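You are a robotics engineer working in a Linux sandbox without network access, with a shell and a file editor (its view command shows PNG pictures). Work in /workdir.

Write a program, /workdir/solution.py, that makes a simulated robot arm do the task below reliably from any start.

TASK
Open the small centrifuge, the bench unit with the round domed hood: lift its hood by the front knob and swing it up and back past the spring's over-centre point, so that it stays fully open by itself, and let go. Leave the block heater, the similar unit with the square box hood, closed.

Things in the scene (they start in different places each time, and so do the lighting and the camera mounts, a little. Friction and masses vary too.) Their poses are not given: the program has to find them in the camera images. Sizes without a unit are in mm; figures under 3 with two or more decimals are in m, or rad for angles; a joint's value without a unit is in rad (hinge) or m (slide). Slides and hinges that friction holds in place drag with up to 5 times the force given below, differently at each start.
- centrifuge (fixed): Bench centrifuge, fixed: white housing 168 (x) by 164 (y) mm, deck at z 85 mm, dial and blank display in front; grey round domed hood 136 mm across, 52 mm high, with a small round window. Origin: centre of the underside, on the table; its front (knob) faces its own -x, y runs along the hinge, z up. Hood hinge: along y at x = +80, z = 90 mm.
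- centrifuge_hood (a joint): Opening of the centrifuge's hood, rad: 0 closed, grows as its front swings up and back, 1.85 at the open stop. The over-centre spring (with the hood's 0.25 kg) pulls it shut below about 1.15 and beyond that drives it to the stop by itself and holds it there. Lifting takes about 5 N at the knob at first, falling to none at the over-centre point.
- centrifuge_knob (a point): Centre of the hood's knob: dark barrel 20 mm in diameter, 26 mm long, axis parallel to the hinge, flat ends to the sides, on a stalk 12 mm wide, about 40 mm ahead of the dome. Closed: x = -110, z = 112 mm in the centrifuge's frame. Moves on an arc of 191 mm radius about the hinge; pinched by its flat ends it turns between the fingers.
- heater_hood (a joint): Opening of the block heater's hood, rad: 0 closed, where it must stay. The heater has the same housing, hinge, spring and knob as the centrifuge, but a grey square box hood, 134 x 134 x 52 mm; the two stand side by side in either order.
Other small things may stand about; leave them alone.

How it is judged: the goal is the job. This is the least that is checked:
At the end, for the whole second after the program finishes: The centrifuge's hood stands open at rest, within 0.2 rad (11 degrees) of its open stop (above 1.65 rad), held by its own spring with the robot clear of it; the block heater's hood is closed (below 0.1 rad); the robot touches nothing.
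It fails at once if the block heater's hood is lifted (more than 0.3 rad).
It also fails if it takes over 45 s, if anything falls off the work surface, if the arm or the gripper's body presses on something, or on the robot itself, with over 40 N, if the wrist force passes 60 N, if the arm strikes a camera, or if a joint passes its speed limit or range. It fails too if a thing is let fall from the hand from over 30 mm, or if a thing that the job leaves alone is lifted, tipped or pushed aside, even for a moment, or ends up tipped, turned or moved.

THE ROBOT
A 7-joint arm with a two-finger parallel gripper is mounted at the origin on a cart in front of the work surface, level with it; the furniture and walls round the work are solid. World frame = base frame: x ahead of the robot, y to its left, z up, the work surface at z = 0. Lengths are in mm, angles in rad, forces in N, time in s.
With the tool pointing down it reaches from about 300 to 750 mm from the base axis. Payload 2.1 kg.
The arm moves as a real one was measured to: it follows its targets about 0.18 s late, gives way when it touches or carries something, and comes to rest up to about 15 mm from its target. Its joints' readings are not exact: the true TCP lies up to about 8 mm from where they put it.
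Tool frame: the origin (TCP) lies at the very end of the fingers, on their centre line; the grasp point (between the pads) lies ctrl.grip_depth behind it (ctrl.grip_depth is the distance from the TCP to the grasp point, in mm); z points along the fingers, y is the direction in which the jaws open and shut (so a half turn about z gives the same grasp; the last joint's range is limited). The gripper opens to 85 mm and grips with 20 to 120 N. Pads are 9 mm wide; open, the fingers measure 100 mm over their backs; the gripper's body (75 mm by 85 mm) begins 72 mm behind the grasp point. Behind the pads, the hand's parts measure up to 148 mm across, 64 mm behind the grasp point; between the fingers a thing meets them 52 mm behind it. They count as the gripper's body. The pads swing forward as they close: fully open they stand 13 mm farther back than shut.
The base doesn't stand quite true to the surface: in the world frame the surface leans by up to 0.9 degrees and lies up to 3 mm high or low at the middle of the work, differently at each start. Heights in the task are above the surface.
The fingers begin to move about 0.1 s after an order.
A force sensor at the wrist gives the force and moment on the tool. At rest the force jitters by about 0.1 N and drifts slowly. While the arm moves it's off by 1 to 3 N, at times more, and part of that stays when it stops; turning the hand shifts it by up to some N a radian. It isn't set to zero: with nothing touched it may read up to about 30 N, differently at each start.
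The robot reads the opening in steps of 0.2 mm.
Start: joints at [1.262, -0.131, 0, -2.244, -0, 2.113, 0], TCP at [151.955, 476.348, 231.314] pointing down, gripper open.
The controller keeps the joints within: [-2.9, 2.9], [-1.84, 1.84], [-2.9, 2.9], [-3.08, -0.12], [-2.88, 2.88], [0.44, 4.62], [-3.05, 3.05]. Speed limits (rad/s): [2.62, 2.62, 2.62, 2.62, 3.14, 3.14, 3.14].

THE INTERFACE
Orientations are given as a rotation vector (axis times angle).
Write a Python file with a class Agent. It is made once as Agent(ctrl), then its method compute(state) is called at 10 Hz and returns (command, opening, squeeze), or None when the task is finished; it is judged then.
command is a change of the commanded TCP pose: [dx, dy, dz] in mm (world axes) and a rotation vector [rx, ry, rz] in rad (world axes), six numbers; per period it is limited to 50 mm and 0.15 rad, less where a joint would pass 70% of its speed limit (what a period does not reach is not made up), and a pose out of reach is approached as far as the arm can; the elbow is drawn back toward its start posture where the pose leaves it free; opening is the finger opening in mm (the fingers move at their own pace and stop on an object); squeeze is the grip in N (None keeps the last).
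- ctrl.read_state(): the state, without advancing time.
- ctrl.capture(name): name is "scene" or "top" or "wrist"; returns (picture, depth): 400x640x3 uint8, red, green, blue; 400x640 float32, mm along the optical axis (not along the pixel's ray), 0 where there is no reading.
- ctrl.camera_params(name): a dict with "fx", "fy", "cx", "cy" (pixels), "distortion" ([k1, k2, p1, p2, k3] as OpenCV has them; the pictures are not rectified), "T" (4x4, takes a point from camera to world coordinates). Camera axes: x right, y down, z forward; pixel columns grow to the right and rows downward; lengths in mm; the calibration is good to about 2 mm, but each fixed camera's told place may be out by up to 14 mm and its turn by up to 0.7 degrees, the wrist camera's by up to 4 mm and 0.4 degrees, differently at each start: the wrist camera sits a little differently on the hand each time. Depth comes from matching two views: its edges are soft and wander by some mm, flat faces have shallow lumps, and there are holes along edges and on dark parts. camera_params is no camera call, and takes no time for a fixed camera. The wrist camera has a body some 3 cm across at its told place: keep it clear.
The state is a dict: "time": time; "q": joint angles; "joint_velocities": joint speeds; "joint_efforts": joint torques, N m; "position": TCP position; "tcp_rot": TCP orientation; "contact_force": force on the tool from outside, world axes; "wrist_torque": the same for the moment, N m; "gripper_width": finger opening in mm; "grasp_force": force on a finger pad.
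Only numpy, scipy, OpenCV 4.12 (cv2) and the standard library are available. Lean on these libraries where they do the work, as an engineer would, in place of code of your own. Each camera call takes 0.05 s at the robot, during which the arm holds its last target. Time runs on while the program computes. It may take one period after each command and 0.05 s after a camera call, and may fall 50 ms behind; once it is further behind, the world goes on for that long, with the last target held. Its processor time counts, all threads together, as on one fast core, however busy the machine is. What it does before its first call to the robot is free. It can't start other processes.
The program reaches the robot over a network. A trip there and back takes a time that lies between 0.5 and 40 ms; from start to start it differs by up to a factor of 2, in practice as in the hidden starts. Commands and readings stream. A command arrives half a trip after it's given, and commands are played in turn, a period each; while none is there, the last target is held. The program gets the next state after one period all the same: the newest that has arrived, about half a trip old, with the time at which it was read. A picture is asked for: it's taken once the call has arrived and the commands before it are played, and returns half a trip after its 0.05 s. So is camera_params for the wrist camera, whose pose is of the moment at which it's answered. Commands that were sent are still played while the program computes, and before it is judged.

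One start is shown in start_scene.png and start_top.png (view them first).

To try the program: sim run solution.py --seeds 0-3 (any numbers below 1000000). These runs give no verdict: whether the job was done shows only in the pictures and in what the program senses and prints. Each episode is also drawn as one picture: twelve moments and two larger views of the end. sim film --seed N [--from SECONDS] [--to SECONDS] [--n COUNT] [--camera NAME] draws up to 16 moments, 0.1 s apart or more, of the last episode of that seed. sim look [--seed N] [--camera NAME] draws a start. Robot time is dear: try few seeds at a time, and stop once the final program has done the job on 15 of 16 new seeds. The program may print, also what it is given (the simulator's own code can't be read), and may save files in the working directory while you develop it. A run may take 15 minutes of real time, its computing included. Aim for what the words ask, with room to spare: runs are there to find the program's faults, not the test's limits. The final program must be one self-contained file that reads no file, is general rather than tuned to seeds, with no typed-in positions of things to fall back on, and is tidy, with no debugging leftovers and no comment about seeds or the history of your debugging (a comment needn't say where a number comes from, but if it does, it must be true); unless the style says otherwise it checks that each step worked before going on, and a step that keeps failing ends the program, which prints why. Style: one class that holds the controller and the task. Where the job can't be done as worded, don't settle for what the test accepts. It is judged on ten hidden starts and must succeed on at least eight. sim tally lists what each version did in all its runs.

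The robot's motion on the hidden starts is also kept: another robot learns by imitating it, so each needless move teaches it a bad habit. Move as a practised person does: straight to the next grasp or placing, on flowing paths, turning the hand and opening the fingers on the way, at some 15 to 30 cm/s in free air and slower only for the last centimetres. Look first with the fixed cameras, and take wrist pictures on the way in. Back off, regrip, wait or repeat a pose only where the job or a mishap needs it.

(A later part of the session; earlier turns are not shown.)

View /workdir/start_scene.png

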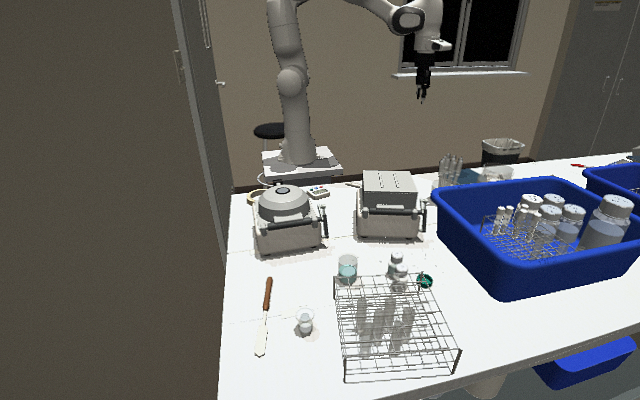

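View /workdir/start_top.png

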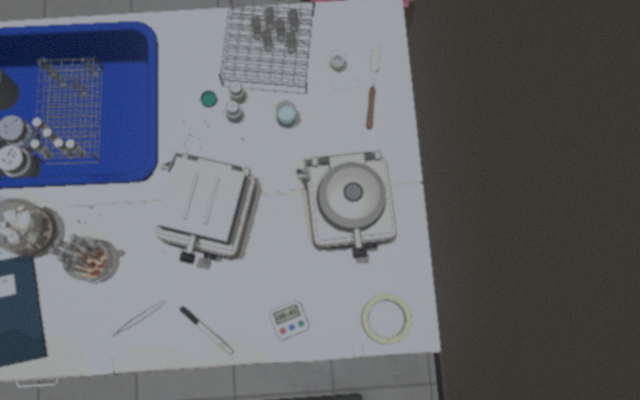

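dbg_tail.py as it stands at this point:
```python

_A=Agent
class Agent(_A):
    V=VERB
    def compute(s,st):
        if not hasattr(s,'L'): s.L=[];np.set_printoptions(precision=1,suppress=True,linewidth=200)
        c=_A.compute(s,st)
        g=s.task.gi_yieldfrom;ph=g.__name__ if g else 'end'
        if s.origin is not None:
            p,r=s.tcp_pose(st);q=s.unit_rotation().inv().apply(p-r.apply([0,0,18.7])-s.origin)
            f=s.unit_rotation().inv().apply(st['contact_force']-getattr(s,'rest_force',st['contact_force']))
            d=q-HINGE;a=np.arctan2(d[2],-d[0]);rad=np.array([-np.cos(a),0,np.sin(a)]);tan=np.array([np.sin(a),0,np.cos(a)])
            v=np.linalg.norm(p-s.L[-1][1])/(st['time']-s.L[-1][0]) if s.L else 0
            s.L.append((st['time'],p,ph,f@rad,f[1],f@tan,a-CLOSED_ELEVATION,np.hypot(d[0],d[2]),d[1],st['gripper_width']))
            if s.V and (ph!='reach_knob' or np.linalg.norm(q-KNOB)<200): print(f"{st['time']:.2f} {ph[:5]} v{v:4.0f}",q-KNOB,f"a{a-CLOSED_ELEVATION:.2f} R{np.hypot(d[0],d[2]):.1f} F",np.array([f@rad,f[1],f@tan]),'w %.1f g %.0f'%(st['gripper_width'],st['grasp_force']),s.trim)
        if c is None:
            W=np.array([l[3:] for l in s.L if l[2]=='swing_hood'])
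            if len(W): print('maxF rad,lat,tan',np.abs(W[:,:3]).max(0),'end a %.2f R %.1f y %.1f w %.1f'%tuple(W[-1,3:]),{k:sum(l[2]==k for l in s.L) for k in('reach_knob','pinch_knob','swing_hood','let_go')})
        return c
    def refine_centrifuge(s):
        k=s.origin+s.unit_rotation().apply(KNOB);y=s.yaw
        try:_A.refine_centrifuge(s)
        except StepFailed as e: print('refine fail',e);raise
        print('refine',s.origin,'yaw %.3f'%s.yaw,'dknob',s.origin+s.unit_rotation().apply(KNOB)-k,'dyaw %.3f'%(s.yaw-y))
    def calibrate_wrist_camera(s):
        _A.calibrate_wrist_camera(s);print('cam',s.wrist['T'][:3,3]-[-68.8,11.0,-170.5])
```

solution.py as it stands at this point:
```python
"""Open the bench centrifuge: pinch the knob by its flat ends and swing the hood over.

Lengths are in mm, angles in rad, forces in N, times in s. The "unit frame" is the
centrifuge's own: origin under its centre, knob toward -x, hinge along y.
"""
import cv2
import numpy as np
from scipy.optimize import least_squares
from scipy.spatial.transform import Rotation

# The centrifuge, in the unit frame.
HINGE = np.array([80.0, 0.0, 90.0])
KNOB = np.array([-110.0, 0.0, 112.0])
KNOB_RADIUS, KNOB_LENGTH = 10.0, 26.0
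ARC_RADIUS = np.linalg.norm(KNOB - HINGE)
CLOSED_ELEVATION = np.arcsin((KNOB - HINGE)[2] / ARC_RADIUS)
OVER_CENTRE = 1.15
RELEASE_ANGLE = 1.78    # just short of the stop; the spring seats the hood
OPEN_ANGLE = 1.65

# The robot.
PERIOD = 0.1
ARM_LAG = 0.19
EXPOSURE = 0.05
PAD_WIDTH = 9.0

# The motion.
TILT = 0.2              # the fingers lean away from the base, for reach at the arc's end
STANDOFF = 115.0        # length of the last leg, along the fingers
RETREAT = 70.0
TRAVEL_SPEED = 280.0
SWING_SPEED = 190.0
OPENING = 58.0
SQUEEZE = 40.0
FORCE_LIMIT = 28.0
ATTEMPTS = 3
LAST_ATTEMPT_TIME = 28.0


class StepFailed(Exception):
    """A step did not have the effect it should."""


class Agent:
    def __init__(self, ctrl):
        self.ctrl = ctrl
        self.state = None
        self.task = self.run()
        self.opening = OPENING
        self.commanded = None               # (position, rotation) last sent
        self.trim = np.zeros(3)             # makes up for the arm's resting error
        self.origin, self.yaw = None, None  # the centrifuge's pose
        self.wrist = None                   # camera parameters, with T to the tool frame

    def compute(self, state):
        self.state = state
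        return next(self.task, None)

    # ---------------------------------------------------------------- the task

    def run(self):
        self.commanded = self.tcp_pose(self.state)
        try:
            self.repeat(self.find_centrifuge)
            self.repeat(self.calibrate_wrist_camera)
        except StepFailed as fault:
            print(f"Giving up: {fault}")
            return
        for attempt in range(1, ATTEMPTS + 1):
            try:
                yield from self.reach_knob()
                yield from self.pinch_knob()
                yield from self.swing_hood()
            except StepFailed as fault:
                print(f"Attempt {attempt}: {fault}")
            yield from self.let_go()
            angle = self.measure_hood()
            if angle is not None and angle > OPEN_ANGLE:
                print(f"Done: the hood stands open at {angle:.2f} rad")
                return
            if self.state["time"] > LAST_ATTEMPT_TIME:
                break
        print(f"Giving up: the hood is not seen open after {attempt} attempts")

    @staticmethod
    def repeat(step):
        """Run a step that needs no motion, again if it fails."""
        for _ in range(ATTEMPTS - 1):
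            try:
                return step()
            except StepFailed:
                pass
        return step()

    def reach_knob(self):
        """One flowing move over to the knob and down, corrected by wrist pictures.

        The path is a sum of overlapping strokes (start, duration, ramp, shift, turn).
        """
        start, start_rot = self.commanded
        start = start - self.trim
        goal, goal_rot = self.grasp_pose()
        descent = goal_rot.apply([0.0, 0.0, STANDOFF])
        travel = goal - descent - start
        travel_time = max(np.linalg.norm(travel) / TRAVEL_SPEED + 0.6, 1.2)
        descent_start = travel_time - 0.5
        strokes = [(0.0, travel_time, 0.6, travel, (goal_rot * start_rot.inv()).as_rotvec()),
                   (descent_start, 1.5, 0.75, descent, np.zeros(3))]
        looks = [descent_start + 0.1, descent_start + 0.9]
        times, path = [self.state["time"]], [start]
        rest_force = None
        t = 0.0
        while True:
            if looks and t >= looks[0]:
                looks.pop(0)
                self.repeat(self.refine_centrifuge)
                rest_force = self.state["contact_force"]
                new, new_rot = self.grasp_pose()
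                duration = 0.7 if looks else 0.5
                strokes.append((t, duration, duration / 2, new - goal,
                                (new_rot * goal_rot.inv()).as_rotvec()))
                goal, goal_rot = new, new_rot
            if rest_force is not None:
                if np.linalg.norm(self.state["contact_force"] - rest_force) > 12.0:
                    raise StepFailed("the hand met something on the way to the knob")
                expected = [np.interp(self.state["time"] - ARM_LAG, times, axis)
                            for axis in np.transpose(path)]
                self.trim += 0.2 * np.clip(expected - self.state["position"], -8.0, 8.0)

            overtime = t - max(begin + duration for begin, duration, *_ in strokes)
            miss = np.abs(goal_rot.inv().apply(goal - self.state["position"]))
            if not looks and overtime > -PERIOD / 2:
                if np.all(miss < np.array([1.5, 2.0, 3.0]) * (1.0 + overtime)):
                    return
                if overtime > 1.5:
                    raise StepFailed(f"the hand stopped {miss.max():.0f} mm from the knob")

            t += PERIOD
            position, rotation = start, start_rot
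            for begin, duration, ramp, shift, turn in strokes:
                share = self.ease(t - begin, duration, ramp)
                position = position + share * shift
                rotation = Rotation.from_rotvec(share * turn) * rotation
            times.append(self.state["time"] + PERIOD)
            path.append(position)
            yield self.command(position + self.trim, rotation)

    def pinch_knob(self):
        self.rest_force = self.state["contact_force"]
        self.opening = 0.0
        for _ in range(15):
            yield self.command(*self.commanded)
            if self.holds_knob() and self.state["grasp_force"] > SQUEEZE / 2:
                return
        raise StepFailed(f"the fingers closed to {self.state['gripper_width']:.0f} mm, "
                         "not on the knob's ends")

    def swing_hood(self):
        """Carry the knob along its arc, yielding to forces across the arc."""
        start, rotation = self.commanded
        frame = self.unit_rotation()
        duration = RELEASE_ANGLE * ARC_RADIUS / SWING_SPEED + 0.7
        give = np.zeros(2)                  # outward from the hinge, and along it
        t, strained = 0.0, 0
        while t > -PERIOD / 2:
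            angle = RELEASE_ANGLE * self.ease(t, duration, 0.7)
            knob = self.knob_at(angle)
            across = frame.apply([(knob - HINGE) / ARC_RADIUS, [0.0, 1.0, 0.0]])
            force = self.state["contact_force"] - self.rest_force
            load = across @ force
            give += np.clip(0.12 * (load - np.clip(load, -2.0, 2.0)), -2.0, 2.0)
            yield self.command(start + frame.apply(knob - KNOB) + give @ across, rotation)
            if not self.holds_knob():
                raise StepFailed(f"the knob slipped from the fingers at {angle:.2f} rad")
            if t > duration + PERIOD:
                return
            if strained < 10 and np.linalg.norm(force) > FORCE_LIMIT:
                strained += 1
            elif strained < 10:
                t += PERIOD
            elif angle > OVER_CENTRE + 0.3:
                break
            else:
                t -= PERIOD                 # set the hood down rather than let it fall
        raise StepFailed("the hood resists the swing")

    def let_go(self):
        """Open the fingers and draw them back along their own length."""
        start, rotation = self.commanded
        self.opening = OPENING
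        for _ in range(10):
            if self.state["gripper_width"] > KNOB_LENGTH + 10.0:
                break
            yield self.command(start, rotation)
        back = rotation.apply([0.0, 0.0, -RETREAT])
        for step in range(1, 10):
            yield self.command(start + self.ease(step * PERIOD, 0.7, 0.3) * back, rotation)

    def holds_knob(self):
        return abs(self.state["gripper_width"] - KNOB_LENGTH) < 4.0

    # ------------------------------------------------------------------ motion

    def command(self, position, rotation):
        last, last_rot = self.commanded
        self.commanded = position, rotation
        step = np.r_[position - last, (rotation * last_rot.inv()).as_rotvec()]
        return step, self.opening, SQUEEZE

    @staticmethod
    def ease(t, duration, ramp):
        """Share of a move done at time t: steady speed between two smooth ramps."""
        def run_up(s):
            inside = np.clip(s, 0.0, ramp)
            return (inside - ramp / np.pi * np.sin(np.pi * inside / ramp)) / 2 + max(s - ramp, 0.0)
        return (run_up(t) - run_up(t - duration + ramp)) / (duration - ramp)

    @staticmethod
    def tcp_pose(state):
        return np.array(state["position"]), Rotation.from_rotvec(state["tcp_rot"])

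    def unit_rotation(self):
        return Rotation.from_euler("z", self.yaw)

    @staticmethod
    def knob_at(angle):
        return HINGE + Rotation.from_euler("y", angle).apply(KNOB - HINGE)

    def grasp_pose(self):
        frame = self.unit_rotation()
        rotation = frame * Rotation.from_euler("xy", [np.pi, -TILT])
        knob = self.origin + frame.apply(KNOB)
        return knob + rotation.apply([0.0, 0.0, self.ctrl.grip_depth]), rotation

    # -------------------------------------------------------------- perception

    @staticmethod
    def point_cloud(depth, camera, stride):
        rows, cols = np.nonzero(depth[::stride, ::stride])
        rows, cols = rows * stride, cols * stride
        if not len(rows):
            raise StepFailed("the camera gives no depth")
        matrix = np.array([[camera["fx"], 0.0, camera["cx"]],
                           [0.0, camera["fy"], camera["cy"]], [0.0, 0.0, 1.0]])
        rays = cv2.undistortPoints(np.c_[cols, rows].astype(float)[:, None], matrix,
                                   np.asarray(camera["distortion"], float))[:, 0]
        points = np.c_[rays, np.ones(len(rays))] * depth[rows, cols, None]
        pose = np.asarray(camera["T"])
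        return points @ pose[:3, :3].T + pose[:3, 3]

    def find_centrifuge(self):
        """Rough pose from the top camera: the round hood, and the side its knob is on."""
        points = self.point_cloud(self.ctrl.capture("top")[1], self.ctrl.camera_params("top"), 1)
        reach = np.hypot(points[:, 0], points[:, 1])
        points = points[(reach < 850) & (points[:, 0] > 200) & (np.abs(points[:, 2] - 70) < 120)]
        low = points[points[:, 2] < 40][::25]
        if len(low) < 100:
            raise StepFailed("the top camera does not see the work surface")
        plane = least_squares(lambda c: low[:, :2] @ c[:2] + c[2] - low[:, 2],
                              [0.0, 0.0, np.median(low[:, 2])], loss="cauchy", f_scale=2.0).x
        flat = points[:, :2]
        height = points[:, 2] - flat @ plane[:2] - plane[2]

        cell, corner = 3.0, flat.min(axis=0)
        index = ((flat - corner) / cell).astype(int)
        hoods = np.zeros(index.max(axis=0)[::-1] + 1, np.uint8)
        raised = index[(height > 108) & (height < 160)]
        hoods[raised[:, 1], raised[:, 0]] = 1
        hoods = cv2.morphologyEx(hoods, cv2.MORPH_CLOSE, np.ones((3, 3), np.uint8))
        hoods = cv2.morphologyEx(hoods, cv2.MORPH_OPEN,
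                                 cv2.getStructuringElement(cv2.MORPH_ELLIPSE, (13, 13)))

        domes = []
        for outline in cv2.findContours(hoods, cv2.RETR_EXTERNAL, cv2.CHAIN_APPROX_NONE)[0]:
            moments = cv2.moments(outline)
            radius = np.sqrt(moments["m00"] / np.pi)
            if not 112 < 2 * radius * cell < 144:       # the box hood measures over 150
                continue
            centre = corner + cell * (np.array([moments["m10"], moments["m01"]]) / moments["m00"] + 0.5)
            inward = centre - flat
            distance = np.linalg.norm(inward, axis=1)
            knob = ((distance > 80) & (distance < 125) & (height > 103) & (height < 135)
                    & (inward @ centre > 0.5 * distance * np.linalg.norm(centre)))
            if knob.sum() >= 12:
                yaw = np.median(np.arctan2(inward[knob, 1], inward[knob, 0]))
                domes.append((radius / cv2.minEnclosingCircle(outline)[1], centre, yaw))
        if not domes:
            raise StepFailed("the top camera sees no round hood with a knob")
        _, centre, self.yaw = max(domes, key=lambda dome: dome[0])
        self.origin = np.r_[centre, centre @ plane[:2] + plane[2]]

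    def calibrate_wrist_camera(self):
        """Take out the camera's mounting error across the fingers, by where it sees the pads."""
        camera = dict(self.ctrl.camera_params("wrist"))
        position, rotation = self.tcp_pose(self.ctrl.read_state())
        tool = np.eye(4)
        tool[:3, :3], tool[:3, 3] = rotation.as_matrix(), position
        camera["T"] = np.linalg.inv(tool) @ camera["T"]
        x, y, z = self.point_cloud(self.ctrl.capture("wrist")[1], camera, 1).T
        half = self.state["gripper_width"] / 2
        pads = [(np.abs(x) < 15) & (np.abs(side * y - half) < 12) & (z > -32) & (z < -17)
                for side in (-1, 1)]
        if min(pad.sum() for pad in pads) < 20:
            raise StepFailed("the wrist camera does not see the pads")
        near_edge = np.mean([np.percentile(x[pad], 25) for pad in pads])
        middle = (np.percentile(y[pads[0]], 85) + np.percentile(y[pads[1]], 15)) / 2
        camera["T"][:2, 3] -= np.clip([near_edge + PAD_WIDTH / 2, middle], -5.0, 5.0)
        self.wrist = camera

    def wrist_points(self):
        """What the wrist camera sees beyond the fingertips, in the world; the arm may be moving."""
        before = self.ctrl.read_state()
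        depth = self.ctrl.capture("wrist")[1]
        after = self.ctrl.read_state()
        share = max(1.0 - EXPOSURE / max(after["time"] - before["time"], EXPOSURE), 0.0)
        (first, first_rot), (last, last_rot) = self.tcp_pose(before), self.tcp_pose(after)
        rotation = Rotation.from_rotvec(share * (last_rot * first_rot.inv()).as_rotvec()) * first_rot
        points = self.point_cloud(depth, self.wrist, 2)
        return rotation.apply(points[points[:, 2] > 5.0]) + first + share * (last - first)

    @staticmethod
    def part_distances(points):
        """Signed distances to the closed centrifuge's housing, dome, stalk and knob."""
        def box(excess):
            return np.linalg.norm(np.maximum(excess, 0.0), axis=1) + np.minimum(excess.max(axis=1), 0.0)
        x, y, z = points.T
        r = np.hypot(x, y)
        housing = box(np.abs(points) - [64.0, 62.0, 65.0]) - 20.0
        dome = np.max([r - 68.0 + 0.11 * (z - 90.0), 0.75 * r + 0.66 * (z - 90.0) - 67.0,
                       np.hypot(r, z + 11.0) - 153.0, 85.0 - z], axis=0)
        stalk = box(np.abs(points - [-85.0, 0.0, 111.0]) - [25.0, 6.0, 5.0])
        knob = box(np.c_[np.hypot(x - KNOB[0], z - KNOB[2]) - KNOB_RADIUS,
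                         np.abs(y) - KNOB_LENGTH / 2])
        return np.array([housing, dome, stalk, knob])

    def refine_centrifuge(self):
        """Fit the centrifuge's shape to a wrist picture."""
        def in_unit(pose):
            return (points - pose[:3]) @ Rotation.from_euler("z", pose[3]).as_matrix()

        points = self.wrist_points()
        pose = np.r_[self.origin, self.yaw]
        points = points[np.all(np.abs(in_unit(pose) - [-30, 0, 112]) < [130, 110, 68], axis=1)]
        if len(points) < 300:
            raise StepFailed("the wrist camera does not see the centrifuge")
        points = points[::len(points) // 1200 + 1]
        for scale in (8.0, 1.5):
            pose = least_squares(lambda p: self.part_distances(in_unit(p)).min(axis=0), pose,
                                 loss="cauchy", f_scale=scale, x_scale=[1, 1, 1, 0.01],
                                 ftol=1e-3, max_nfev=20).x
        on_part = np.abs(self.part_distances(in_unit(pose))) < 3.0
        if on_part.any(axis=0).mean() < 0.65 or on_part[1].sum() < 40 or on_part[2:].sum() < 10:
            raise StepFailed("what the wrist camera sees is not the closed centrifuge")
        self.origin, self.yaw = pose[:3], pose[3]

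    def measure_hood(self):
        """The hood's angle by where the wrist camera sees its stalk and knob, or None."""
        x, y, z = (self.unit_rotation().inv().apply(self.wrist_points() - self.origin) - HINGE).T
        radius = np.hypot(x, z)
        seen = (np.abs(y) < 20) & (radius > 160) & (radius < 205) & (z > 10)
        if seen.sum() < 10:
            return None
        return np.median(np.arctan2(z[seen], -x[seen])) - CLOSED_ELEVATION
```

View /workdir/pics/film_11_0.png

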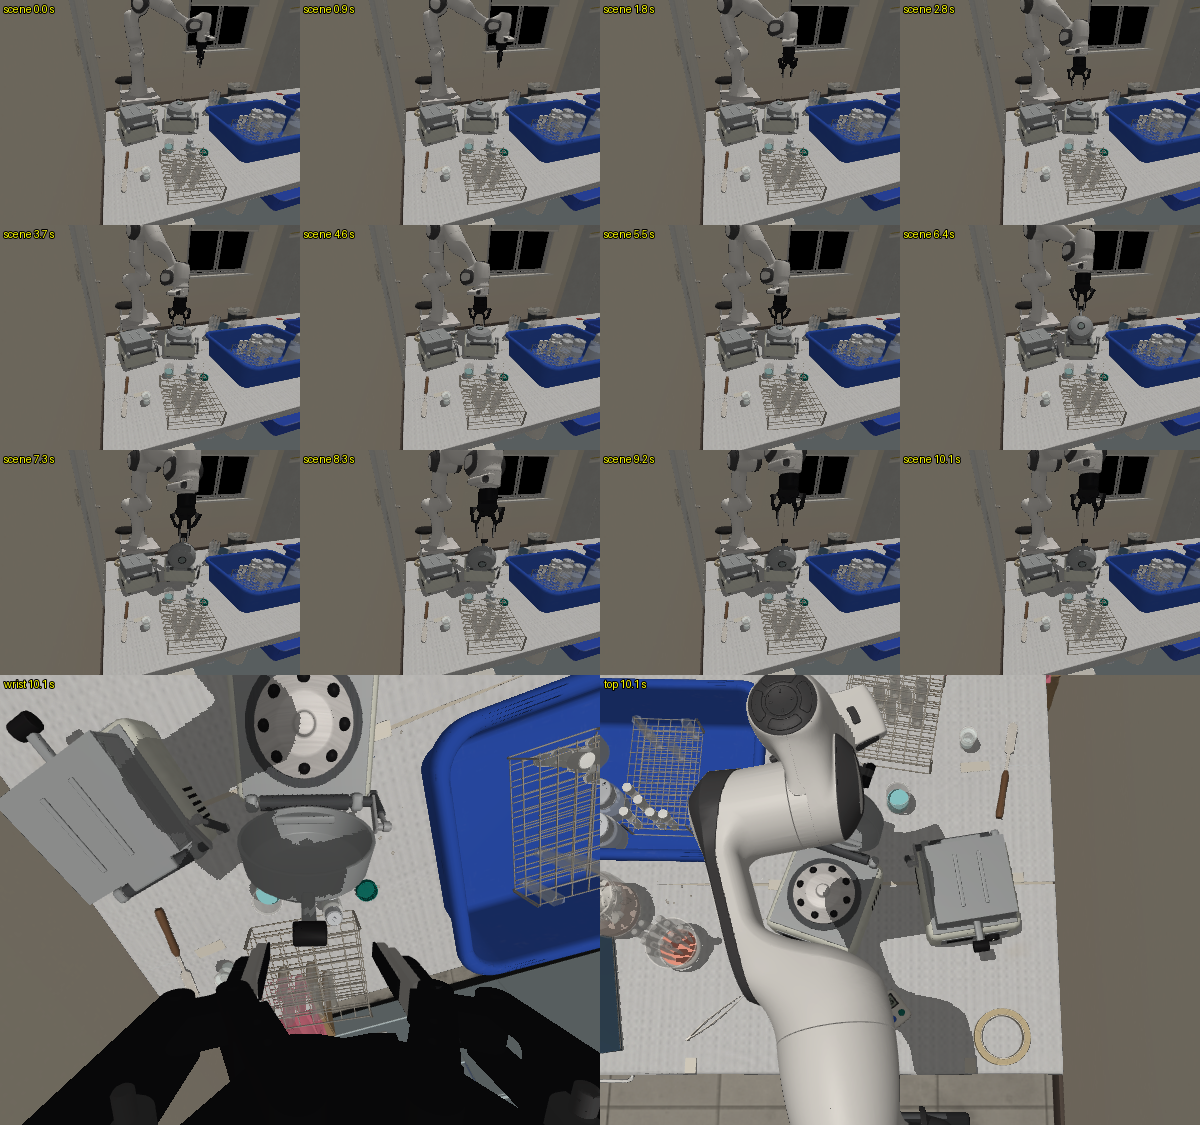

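```bash
cd /workdir; python3 - <<'E'
s=open('solution.py').read()
def rep(a,b):
    global s
    assert s.count(a)==1,a
    s=s.replace(a,b)
a=s.index("            if rest_force is not None:\n");b=s.index("            t += PERIOD\n            position, rotation = start")
s=s[:a]+'''            if rest_force is not None:
                if np.linalg.norm(self.state["contact_force"] - rest_force) > 12.0:
                    raise StepFailed("the hand met something on the way to the knob")
                miss = [np.interp(self.state["time"] - ARM_LAG, times, axis)
                        for axis in np.transpose(path)] - self.state["position"]
                overtime = t - max(begin + duration for begin, duration, *_ in strokes)
                if overtime < -PERIOD / 2:
                    self.trim += 0.4 * (0.6 * miss - self.trim)
                elif np.all(np.abs(goal_rot.inv().apply(miss)) < GRASP_TOLERANCE + overtime):
                    return
                elif overtime < 2.0:
                    self.trim += 0.25 * miss
                else:
                    raise StepFailed(f"the hand stopped {np.linalg.norm(miss):.0f} mm from the knob")

'''+s[b:]
rep("OPENING = 58.0\n","GRASP_TOLERANCE = np.array([2.5, 3.5, 5.0])     # along the tool's axes\nOPENING = 58.0\n")
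rep("looks = [descent_start + 0.1, descent_start + 0.9]","looks = [descent_start + 0.15, descent_start + 0.85]")
rep("# makes up for the arm's resting error","# makes up for the arm's following error\n        self.rest_force = None              # the wrist's reading with nothing held")
rep("SWING_SPEED + 0.7","SWING_SPEED + 0.6");rep("self.ease(t, duration, 0.7)","self.ease(t, duration, 0.6)")
rep("t, strained = 0.0, 0","t, strained = PERIOD, 0")
rep("if t > duration + PERIOD:","if t > duration - PERIOD:")
rep("KNOB_LENGTH + 10.0","KNOB_LENGTH + 3.0")
a=s.index("        for attempt in range(1");b=s.index("    @staticmethod\n    def repeat")
s=s[:a]+'''        for attempt in range(1, ATTEMPTS + 1):
            try:
                yield from self.reach_knob()
                yield from self.pinch_knob()
                yield from self.swing_hood()
            except StepFailed as fault:
                print(f"Attempt {attempt}: {fault}")
            yield from self.let_go()
            try:
                angle = self.repeat(self.confirm_hood_open)
                print(f"Done: the hood stands open at {angle:.2f} rad")
                return
            except StepFailed as fault:
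                print(f"Attempt {attempt}: {fault}")
            if self.state["time"] > LAST_ATTEMPT_TIME:
                break
        print(f"Giving up: the hood is not open after {attempt} attempts")

'''+s[b:]
rep('''    def measure_hood(self):
        """The hood's angle by where the wrist camera sees its stalk and knob, or None."""''','''    def confirm_hood_open(self):
        """The open hood's angle, by where the wrist camera sees its stalk and knob."""''')
rep('''            return None
        return np.median(np.arctan2(z[seen], -x[seen])) - CLOSED_ELEVATION
''','''            raise StepFailed("the wrist camera does not see the knob")
        angle = np.median(np.arctan2(z[seen], -x[seen])) - CLOSED_ELEVATION
        if angle < OPEN_ANGLE:
            raise StepFailed(f"the hood stands at {angle:.2f} rad")
        return angle
''')
open('solution.py','w').write(s)
E
sed -i "s/if s.V and (ph!='reach_knob' or np.linalg.norm(q-KNOB)<200)/if s.V and ((ph=='reach_knob' and np.linalg.norm(q-KNOB)<110) or ph=='pinch_knob' or (ph=='swing_hood' and a<.2))/" dbg_tail.py
(cat solution.py; sed s/VERB/1/ dbg_tail.py) > dbg.py; sim run dbg.py --seeds 1-4
```

```text
seed 1: stopped at 0.20 s: the program stopped with an error, or used up its computing time (0.2 s)
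  peaks (forces smoothed over 0.04 s; joint_speed as a share of its limit): {'wrist_N': 0.04, 'joint_speed': 0.0}
  printed:
    Traceback (most recent call last):
      File "/workdir/dbg.py", line 381, in compute
        f=s.unit_rotation().inv().apply(st['contact_force']-getattr(s,'rest_force',st['contact_force']))
                                        ~~~~~~~~~~~~~~~~~~~^~~~~~~~~~~~~~~~~~~~~~~~~~~~~~~~~~~~~~~~~~~~
    TypeError: unsupported operand type(s) for -: 'float' and 'NoneType'
    cam [-0.7 -3.  -0. ]
seed 2: stopped at 0.25 s: the program stopped with an error, or used up its computing time (0.25 s, 0.06 s of it while the program computed)
  peaks (forces smoothed over 0.04 s; joint_speed as a share of its limit): {'wrist_N': 0.06, 'joint_speed': 0.0}
  printed:
    Traceback (most recent call last):
      File "/workdir/dbg.py", line 381, in compute
        f=s.unit_rotation().inv().apply(st['contact_force']-getattr(s,'rest_force',st['contact_force']))
                                        ~~~~~~~~~~~~~~~~~~~^~~~~~~~~~~~~~~~~~~~~~~~~~~~~~~~~~~~~~~~~~~~
    TypeError: unsupported operand type(s) for -: 'float' and 'NoneType'
    cam [-2.   0.2 -0. ]
seed 3: stopped at 0.28 s: the program stopped with an error, or used up its computing time (0.28 s, 0.07 s of it while the program computed)
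  peaks (forces smoothed over 0.04 s; joint_speed as a share of its limit): {'wrist_N': 0.04, 'joint_speed': 0.0}
  printed:
    Traceback (most recent call last):
      File "/workdir/dbg.py", line 381, in compute
        f=s.unit_rotation().inv().apply(st['contact_force']-getattr(s,'rest_force',st['contact_force']))
                                        ~~~~~~~~~~~~~~~~~~~^~~~~~~~~~~~~~~~~~~~~~~~~~~~~~~~~~~~~~~~~~~~
    TypeError: unsupported operand type(s) for -: 'float' and 'NoneType'
    cam [ 0.4 -0.5 -0. ]
seed 4: stopped at 0.28 s: the program stopped with an error, or used up its computing time (0.28 s, 0.06 s of it while the program computed)
  peaks (forces smoothed over 0.04 s; joint_speed as a share of its limit): {'wrist_N': 0.03, 'joint_speed': 0.0}
  printed:
    Traceback (most recent call last):
      File "/workdir/dbg.py", line 381, in compute
        f=s.unit_rotation().inv().apply(st['contact_force']-getattr(s,'rest_force',st['contact_force']))
                                        ~~~~~~~~~~~~~~~~~~~^~~~~~~~~~~~~~~~~~~~~~~~~~~~~~~~~~~~~~~~~~~~
    TypeError: unsupported operand type(s) for -: 'float' and 'NoneType'
    cam [ 1.7 -0.2 -0. ]
4 run
```

```bash
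cd /workdir; sed -i "s/getattr(s,'rest_force',st\['contact_force'\])/(st['contact_force'] if s.rest_force is None else s.rest_force)/" dbg_tail.py
(cat solution.py; sed s/VERB/1/ dbg_tail.py) > dbg.py; sim run dbg.py --seeds 1-4
```

```text
seed 1: ran (9.85 s)
  peaks (forces smoothed over 0.04 s; joint_speed as a share of its limit): {'wrist_N': 13.41, 'joint_speed': 0.25}
  printed:
    cam [-0.7 -3.  -0. ]
    refine [ 559.8 -147.6    5.6] yaw 0.301 dknob [ 11.3 -25.2  17.7] dyaw -0.019
    3.27 reach v 106 [-30.9  43.7  93. ] a0.36 R249.0 F [0. 0. 0.] w 58.0 g 0 [ 4.4 -5.1 -1.4]
    3.37 reach v  92 [-27.4  36.   89.4] a0.36 R244.3 F [0. 0. 0.] w 58.0 g 0 [ 4.  -4.9 -1.6]
    3.47 reach v  95 [-24.   28.6  84.5] a0.35 R239.0 F [0. 0. 0.] w 58.0 g 0 [ 3.1 -4.1 -1.3]
    3.57 reach v 101 [-20.6  21.6  78.1] a0.33 R233.2 F [0. 0. 0.] w 58.0 g 0 [ 2.4 -3.6 -1.2]
    3.67 reach v 108 [-17.1  15.1  70.2] a0.30 R226.7 F [0. 0. 0.] w 58.0 g 0 [ 2.1 -3.5 -1.2]
    refine [ 559.7 -146.9    3.8] yaw 0.293 dknob [-0.4  1.6 -1.8] dyaw -0.008
    3.77 reach v 115 [-13.8   8.3  62.2] a0.28 R220.6 F [0. 0. 0.] w 58.0 g 0 [ 2.  -3.7 -1.4]
    3.95 reach v 129 [-11.    2.1  39.5] a0.18 R210.2 F [0. 0. 0.] w 58.0 g 0 [ 2.5 -2.8 -2. ]
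    4.05 reach v 100 [-10.7   0.   29.8] a0.14 R207.3 F [0. 0. 0.] w 58.0 g 0 [ 3.1 -1.6 -2.9]
    4.15 reach v  88 [-8.2  0.3 21.4] a0.10 R202.9 F [0. 0. 0.] w 58.0 g 0 [ 3.2 -1.1 -2.8]
    4.25 reach v  93 [-4.8  2.1 12.9] a0.06 R197.9 F [0. 0. 0.] w 58.0 g 0 [ 2.8 -1.2 -2.1]
    4.35 reach v  87 [-2.1  4.   4.9] a0.02 R194.0 F [0. 0. 0.] w 58.0 g 0 [ 2.3 -1.7 -1.3]
    4.45 reach v  62 [-0.8  4.9 -1.1] a-0.01 R192.0 F [0. 0. 0.] w 58.0 g 0 [ 2.9 -2.9 -0.7]
    4.55 reach v  29 [-0.8  4.6 -3.9] a-0.02 R191.6 F [0. 0. 0.] w 58.0 g 0 [ 3.4 -3.9  0.3]
    4.65 pinch v  14 [-1.   3.2 -4. ] a-0.02 R191.8 F [0. 0. 0.] w 58.0 g 0 [ 3.4 -3.9  0.3]
    4.75 pinch v  27 [-1.   0.9 -2.8] a-0.02 R191.9 F [-0.1  0.5  0. ] w 58.0 g 0 [ 3.4 -3.9  0.3]
    4.85 pinch v  24 [-0.8 -1.1 -1.7] a-0.01 R191.9 F [-0.3  0.2 -0.2] w 49.5 g 0 [ 3.4 -3.9  0.3]
    4.95 pinch v  10 [-0.7 -1.9 -1.2] a-0.01 R191.8 F [ 0.3  0.  -0.2] w 34.6 g 0 [ 3.4 -3.9  0.3]
    5.05 swing v  32 [-0.5  1.1 -0.9] a-0.00 R191.7 F [-4.6  8.1 -0.7] w 24.8 g 40 [ 3.4 -3.9  0.3]
    5.15 swing v   2 [-0.4  1.3 -0.9] a-0.00 R191.6 F [3.3 3.6 1.5] w 24.8 g 40 [ 3.4 -3.9  0.3]
    5.25 swing v   1 [-0.4  1.3 -0.8] a-0.00 R191.5 F [ 3.3  2.9 -0.2] w 24.8 g 40 [ 3.4 -3.9  0.3]
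    5.35 swing v   1 [-0.3  1.3 -0.8] a-0.00 R191.5 F [ 2.   2.4 -2.3] w 24.8 g 40 [ 3.4 -3.9  0.3]
    5.45 swing v   1 [-0.3  1.3 -0.7] a-0.00 R191.5 F [ 0.7  1.2 -4.3] w 24.8 g 40 [ 3.4 -3.9  0.3]
    5.55 swing v   5 [-0.2  1.3 -0.2] a-0.00 R191.5 F [ 1.3  1.4 -5. ] w 24.8 g 39 [ 3.4 -3.9  0.3]
    5.65 swing v  35 [0.3 1.1 3.3] a0.02 R191.4 F [ 2.6  2.1 -7. ] w 24.8 g 39 [ 3.4 -3.9  0.3]
    5.75 swing v  86 [ 1.8  1.  11.9] a0.06 R191.2 F [ 3.7  3.8 -8.2] w 24.8 g 40 [ 3.4 -3.9  0.3]
    Done: the hood stands open at 1.83 rad
    maxF rad,lat,tan [7.  8.1 8.6] end a 1.60 R 189.5 y 4.1 w 24.8 {'reach_knob': 43, 'pinch_knob': 4, 'swing_hood': 23, 'let_go': 11}
seed 2: ran (8.68 s, 0.05 s of it while the program computed)
  peaks (forces smoothed over 0.04 s; joint_speed as a share of its limit): {'wrist_N': 7.76, 'joint_speed': 0.25}
  printed:
    cam [-2.1  0.4 -0. ]
    refine [558.3 132.2   5.4] yaw -0.293 dknob [-4.3 -4.  -3.9] dyaw -0.005
    2.51 reach v  91 [-19.6   4.2 106.4] a0.43 R245.8 F [0. 0. 0.] w 58.0 g 0 [ 2.3 -1.  -2.6]
    2.61 reach v 114 [-14.7   3.   96.1] a0.41 R236.3 F [0. 0. 0.] w 58.0 g 0 [ 1.1 -0.6 -2.8]
    2.71 reach v 143 [-11.5   2.   82.2] a0.36 R226.9 F [0. 0. 0.] w 58.0 g 0 [ 0.1 -0.3 -2.9]
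    refine [557.5 132.6   5.9] yaw -0.288 dknob [-0.9 -0.   0.6] dyaw 0.004
    2.81 reach v 160 [-8.6  1.3 65.8] a0.30 R217.1 F [0. 0. 0.] w 58.0 g 0 [-0.5 -0.1 -2.9]
    2.98 reach v 154 [-6.4  0.2 38.9] a0.19 R205.6 F [0. 0. 0.] w 58.0 g 0 [-0.2 -0.  -2.6]
    3.08 reach v 103 [-5.3  0.2 28.7] a0.14 R201.7 F [0. 0. 0.] w 58.0 g 0 [ 0.3 -0.1 -3.1]
    3.18 reach v  85 [-3.5  0.5 20.3] a0.10 R198.0 F [0. 0. 0.] w 58.0 g 0 [ 0.4 -0.2 -2.9]
    3.28 reach v  81 [-1.6  0.4 12.5] a0.06 R194.7 F [0. 0. 0.] w 58.0 g 0 [ 0.3 -0.2 -2.2]
    3.38 reach v  71 [-0.1  0.2  5.5] a0.03 R192.1 F [0. 0. 0.] w 58.0 g 0 [ 0.1 -0.1 -1.5]
    3.48 pinch v  49 [ 0.7 -0.1  0.7] a0.00 R190.7 F [0. 0. 0.] w 58.0 g 0 [ 0.1 -0.1 -1.5]
    3.58 pinch v  22 [ 0.8 -0.1 -1.5] a-0.01 R190.3 F [-0.1 -0.5 -0.1] w 58.0 g 0 [ 0.1 -0.1 -1.5]
    3.68 pinch v   3 [ 0.8  0.1 -1.6] a-0.01 R190.3 F [ 0.  -0.7  0.4] w 49.5 g 0 [ 0.1 -0.1 -1.5]
    3.78 pinch v   2 [ 0.8  0.2 -1.6] a-0.01 R190.3 F [ 0.1 -0.2  0.4] w 34.6 g 0 [ 0.1 -0.1 -1.5]
    3.88 swing v   6 [ 0.8  0.7 -1.3] a-0.01 R190.3 F [ 4.  -2.5  3. ] w 24.6 g 42 [ 0.1 -0.1 -1.5]
    3.98 swing v   1 [ 0.7  0.7 -1.3] a-0.01 R190.4 F [ 2.1 -2.3  3.5] w 24.6 g 42 [ 0.1 -0.1 -1.5]
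    4.08 swing v   0 [ 0.7  0.6 -1.3] a-0.01 R190.4 F [ 2.5 -2.1  3.1] w 24.6 g 42 [ 0.1 -0.1 -1.5]
    4.18 swing v   0 [ 0.7  0.6 -1.3] a-0.01 R190.4 F [ 2.6 -1.7  3. ] w 24.6 g 42 [ 0.1 -0.1 -1.5]
    4.28 swing v   2 [ 0.8  0.7 -1.2] a-0.01 R190.3 F [ 1.2 -0.9 -1. ] w 24.6 g 42 [ 0.1 -0.1 -1.5]
    4.38 swing v   5 [ 0.9  0.7 -0.6] a-0.00 R190.3 F [-0.4  0.5 -5. ] w 24.6 g 41 [ 0.1 -0.1 -1.5]
    4.48 swing v  41 [1.6 0.6 3.4] a0.02 R190.1 F [ 1.4  1.2 -6.3] w 24.6 g 41 [ 0.1 -0.1 -1.5]
    4.58 swing v  97 [ 3.5  0.4 13. ] a0.07 R189.8 F [ 1.4  0.2 -7.5] w 24.6 g 42 [ 0.1 -0.1 -1.5]
    Done: the hood stands open at 1.83 rad
    maxF rad,lat,tan [5.6 2.5 7.7] end a 1.59 R 186.7 y -4.8 w 24.6 {'reach_knob': 31, 'pinch_knob': 4, 'swing_hood': 23, 'let_go': 11}
seed 3: ran (9.62 s, 0.07 s of it while the program computed)
  peaks (forces smoothed over 0.04 s; joint_speed as a share of its limit): {'wrist_N': 8.97, 'joint_speed': 0.27}
  printed:
    cam [ 0.4 -0.5 -0. ]
    refine [ 541.2 -148.     0.8] yaw 0.044 dknob [ 4.7  3.3 -6.1] dyaw -0.029
    3.54 reach v 108 [-23.6  -1.1 100.8] a0.41 R246.4 F [0. 0. 0.] w 58.0 g 0 [ 2.4 -2.7 -1.4]
    3.64 reach v 124 [-18.4  -2.3  89.5] a0.38 R236.4 F [0. 0. 0.] w 58.0 g 0 [ 1.5 -1.4 -2.1]
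    refine [ 540.6 -145.6   -0.6] yaw 0.045 dknob [-0.6  2.3 -1.4] dyaw 0.001
    3.74 reach v 139 [-12.9  -5.4  77.9] a0.34 R226.2 F [0. 0. 0.] w 58.0 g 0 [ 0.6 -0.3 -3. ]
    3.92 reach v 151 [-7.6 -4.8 50.8] a0.24 R210.6 F [0. 0. 0.] w 58.0 g 0 [ 0.3  0.4 -3.7]
    4.03 reach v 111 [-6.4 -5.  39.7] a0.19 R205.9 F [0. 0. 0.] w 58.0 g 0 [ 0.5  0.9 -4.7]
    4.12 reach v 102 [-4.8 -4.5 29.7] a0.14 R201.5 F [0. 0. 0.] w 58.0 g 0 [ 0.5  1.1 -4.5]
    4.22 reach v 105 [-3.3 -3.3 19.3] a0.10 R197.7 F [0. 0. 0.] w 58.0 g 0 [ 0.5  1.1 -3.5]
    4.33 reach v  99 [-2.  -2.   9.7] a0.05 R194.6 F [0. 0. 0.] w 58.0 g 0 [ 0.5  1.  -2.5]
    4.42 pinch v  76 [-0.9 -0.6  2.3] a0.01 R192.4 F [0. 0. 0.] w 58.0 g 0 [ 0.5  1.  -2.5]
    4.53 pinch v  48 [ 0.   1.3 -2. ] a-0.01 R191.0 F [0.1 0.1 0.2] w 58.0 g 0 [ 0.5  1.  -2.5]
    4.62 pinch v  19 [ 0.6  2.6 -3.4] a-0.02 R190.3 F [0.2 0.1 0.1] w 49.5 g 0 [ 0.5  1.  -2.5]
    4.72 pinch v   4 [ 0.8  2.8 -3.1] a-0.02 R190.1 F [-0.   0.1 -0.1] w 34.6 g 0 [ 0.5  1.  -2.5]
    4.83 swing v  10 [ 0.9  2.1 -2.5] a-0.01 R190.1 F [ 2.3  0.9 -1.9] w 24.8 g 40 [ 0.5  1.  -2.5]
    4.92 swing v   1 [ 0.9  2.1 -2.6] a-0.01 R190.1 F [ 0.5  0.7 -0.6] w 24.8 g 41 [ 0.5  1.  -2.5]
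    5.03 swing v   0 [ 0.9  2.1 -2.5] a-0.01 R190.1 F [ 0.5  0.4 -1. ] w 24.8 g 41 [ 0.5  1.  -2.5]
    5.12 swing v   1 [ 0.9  2.1 -2.5] a-0.01 R190.1 F [-0.7  0.5 -2.9] w 24.8 g 40 [ 0.5  1.  -2.5]
    5.22 swing v   2 [ 0.9  2.1 -2.3] a-0.01 R190.1 F [-1.7  0.1 -4.4] w 24.8 g 40 [ 0.5  1.  -2.5]
    5.33 swing v   6 [ 1.   2.1 -1.6] a-0.01 R190.0 F [-1.5 -0.6 -5.1] w 24.8 g 40 [ 0.5  1.  -2.5]
    5.42 swing v  37 [1.5 2.  2. ] a0.01 R190.0 F [ 0.4 -0.7 -6.3] w 24.8 g 40 [ 0.5  1.  -2.5]
    5.53 swing v  84 [ 2.8  1.7 10.4] a0.06 R190.0 F [ 1.8 -0.8 -7.8] w 24.8 g 40 [ 0.5  1.  -2.5]
    Done: the hood stands open at 1.80 rad
    maxF rad,lat,tan [6.4 2.7 7.8] end a 1.59 R 189.4 y 2.0 w 24.8 {'reach_knob': 40, 'pinch_knob': 4, 'swing_hood': 23, 'let_go': 11}
seed 4: ran (9.16 s, 0.06 s of it while the program computed)
  peaks (forces smoothed over 0.04 s; joint_speed as a share of its limit): {'wrist_N': 8.27, 'joint_speed': 0.29}
  printed:
    cam [ 1.7 -0.2 -0. ]
    refine [614.4 140.1   5.9] yaw -0.306 dknob [18.9 -6.5  6.2] dyaw 0.001
    2.66 reach v 124 [-36.9  -3.1  93.6] a0.36 R254.6 F [0. 0. 0.] w 58.0 g 0 [ 5.4 -0.3 -1.1]
    2.76 reach v 129 [-27.6  -3.8  84.8] a0.34 R242.3 F [0. 0. 0.] w 58.0 g 0 [ 4.4  0.4 -1.6]
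    refine [613.4 143.    4. ] yaw -0.304 dknob [-1.   2.6 -1.9] dyaw 0.002
    2.86 reach v 138 [-18.6  -5.9  74.9] a0.32 R230.0 F [0. 0. 0.] w 58.0 g 0 [ 3.9  0.8 -1.9]
    3.05 reach v 147 [-10.4  -5.4  47.9] a0.22 R212.3 F [0. 0. 0.] w 58.0 g 0 [ 3.5  0.9 -2.3]
    3.15 reach v 104 [-8.5 -5.2 37.7] a0.18 R207.3 F [0. 0. 0.] w 58.0 g 0 [ 3.4  1.  -3.3]
    3.25 reach v  91 [-6.4 -4.6 28.8] a0.14 R202.8 F [0. 0. 0.] w 58.0 g 0 [ 3.1  1.  -3.3]
    3.35 reach v  97 [-4.4 -4.  19.4] a0.09 R198.7 F [0. 0. 0.] w 58.0 g 0 [ 2.6  1.  -2.5]
    3.45 reach v  98 [-3.2 -3.4  9.6] a0.05 R195.8 F [0. 0. 0.] w 58.0 g 0 [ 2.3  1.1 -1.8]
    3.55 reach v  79 [-2.8 -3.   1.7] a0.01 R194.3 F [0. 0. 0.] w 58.0 g 0 [ 3.1  1.6 -1.5]
    3.65 reach v  45 [-2.9 -2.8 -2.7] a-0.02 R193.8 F [0. 0. 0.] w 58.0 g 0 [ 4.   2.1 -0.6]
    3.75 reach v  11 [-2.9 -2.5 -3.8] a-0.02 R193.8 F [0. 0. 0.] w 58.0 g 0 [5.  2.5 0.4]
    3.85 reach v  12 [-2.3 -1.7 -3.1] a-0.02 R193.3 F [0. 0. 0.] w 58.0 g 0 [5.7 2.7 1.1]
    3.95 pinch v  20 [-1.3 -0.6 -1.9] a-0.01 R192.3 F [0. 0. 0.] w 58.0 g 0 [5.7 2.7 1.1]
    4.05 pinch v  20 [-0.2  0.4 -0.7] a-0.00 R191.4 F [-0.3 -0.1 -0.2] w 58.0 g 0 [5.7 2.7 1.1]
    4.15 pinch v  14 [0.6 1.2 0.1] a0.00 R190.6 F [-0.3 -0.3  0.1] w 50.9 g 0 [5.7 2.7 1.1]
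    4.25 pinch v   5 [0.9 1.4 0.4] a0.00 R190.4 F [-0.4  0.1  0.3] w 35.9 g 0 [5.7 2.7 1.1]
    4.35 swing v   5 [0.9 1.1 0.7] a0.00 R190.4 F [ 0.9 -0.  -2.1] w 24.8 g 39 [5.7 2.7 1.1]
    4.45 swing v   1 [0.9 1.1 0.7] a0.00 R190.4 F [ 1.2 -0.9  1.6] w 24.8 g 40 [5.7 2.7 1.1]
    4.55 swing v   0 [0.9 1.1 0.7] a0.00 R190.4 F [ 1.4 -1.3  2.7] w 24.8 g 40 [5.7 2.7 1.1]
    4.65 swing v   1 [1.  1.2 0.7] a0.00 R190.4 F [ 2.2 -1.7  2.6] w 24.8 g 40 [5.7 2.7 1.1]
    4.75 swing v   2 [1.  1.1 0.9] a0.01 R190.4 F [-1.2  0.2 -4. ] w 24.8 g 40 [5.7 2.7 1.1]
    4.85 swing v   8 [1.2 1.2 1.7] a0.01 R190.3 F [ 0.8 -0.3 -4.1] w 24.8 g 40 [5.7 2.7 1.1]
    4.95 swing v  37 [1.9 1.2 5.4] a0.03 R190.1 F [ 2.9 -0.7 -6.1] w 24.8 g 40 [5.7 2.7 1.1]
    5.05 swing v  91 [ 3.8  1.1 14.3] a0.08 R189.8 F [ 3.2 -0.3 -7.8] w 24.8 g 40 [5.7 2.7 1.1]
    Done: the hood stands open at 1.84 rad
    maxF rad,lat,tan [4.2 3.  7.8] end a 1.60 R 187.6 y -0.3 w 24.8 {'reach_knob': 35, 'pinch_knob': 4, 'swing_hood': 23, 'let_go': 11}
seed 1 drawn, picture: /workdir/pics/film_19_1.png
seed 2 drawn, picture: /workdir/pics/film_19_2.png
seed 3 drawn, picture: /workdir/pics/film_19_3.png
seed 4 drawn, picture: /workdir/pics/film_19_4.png
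4 run
```

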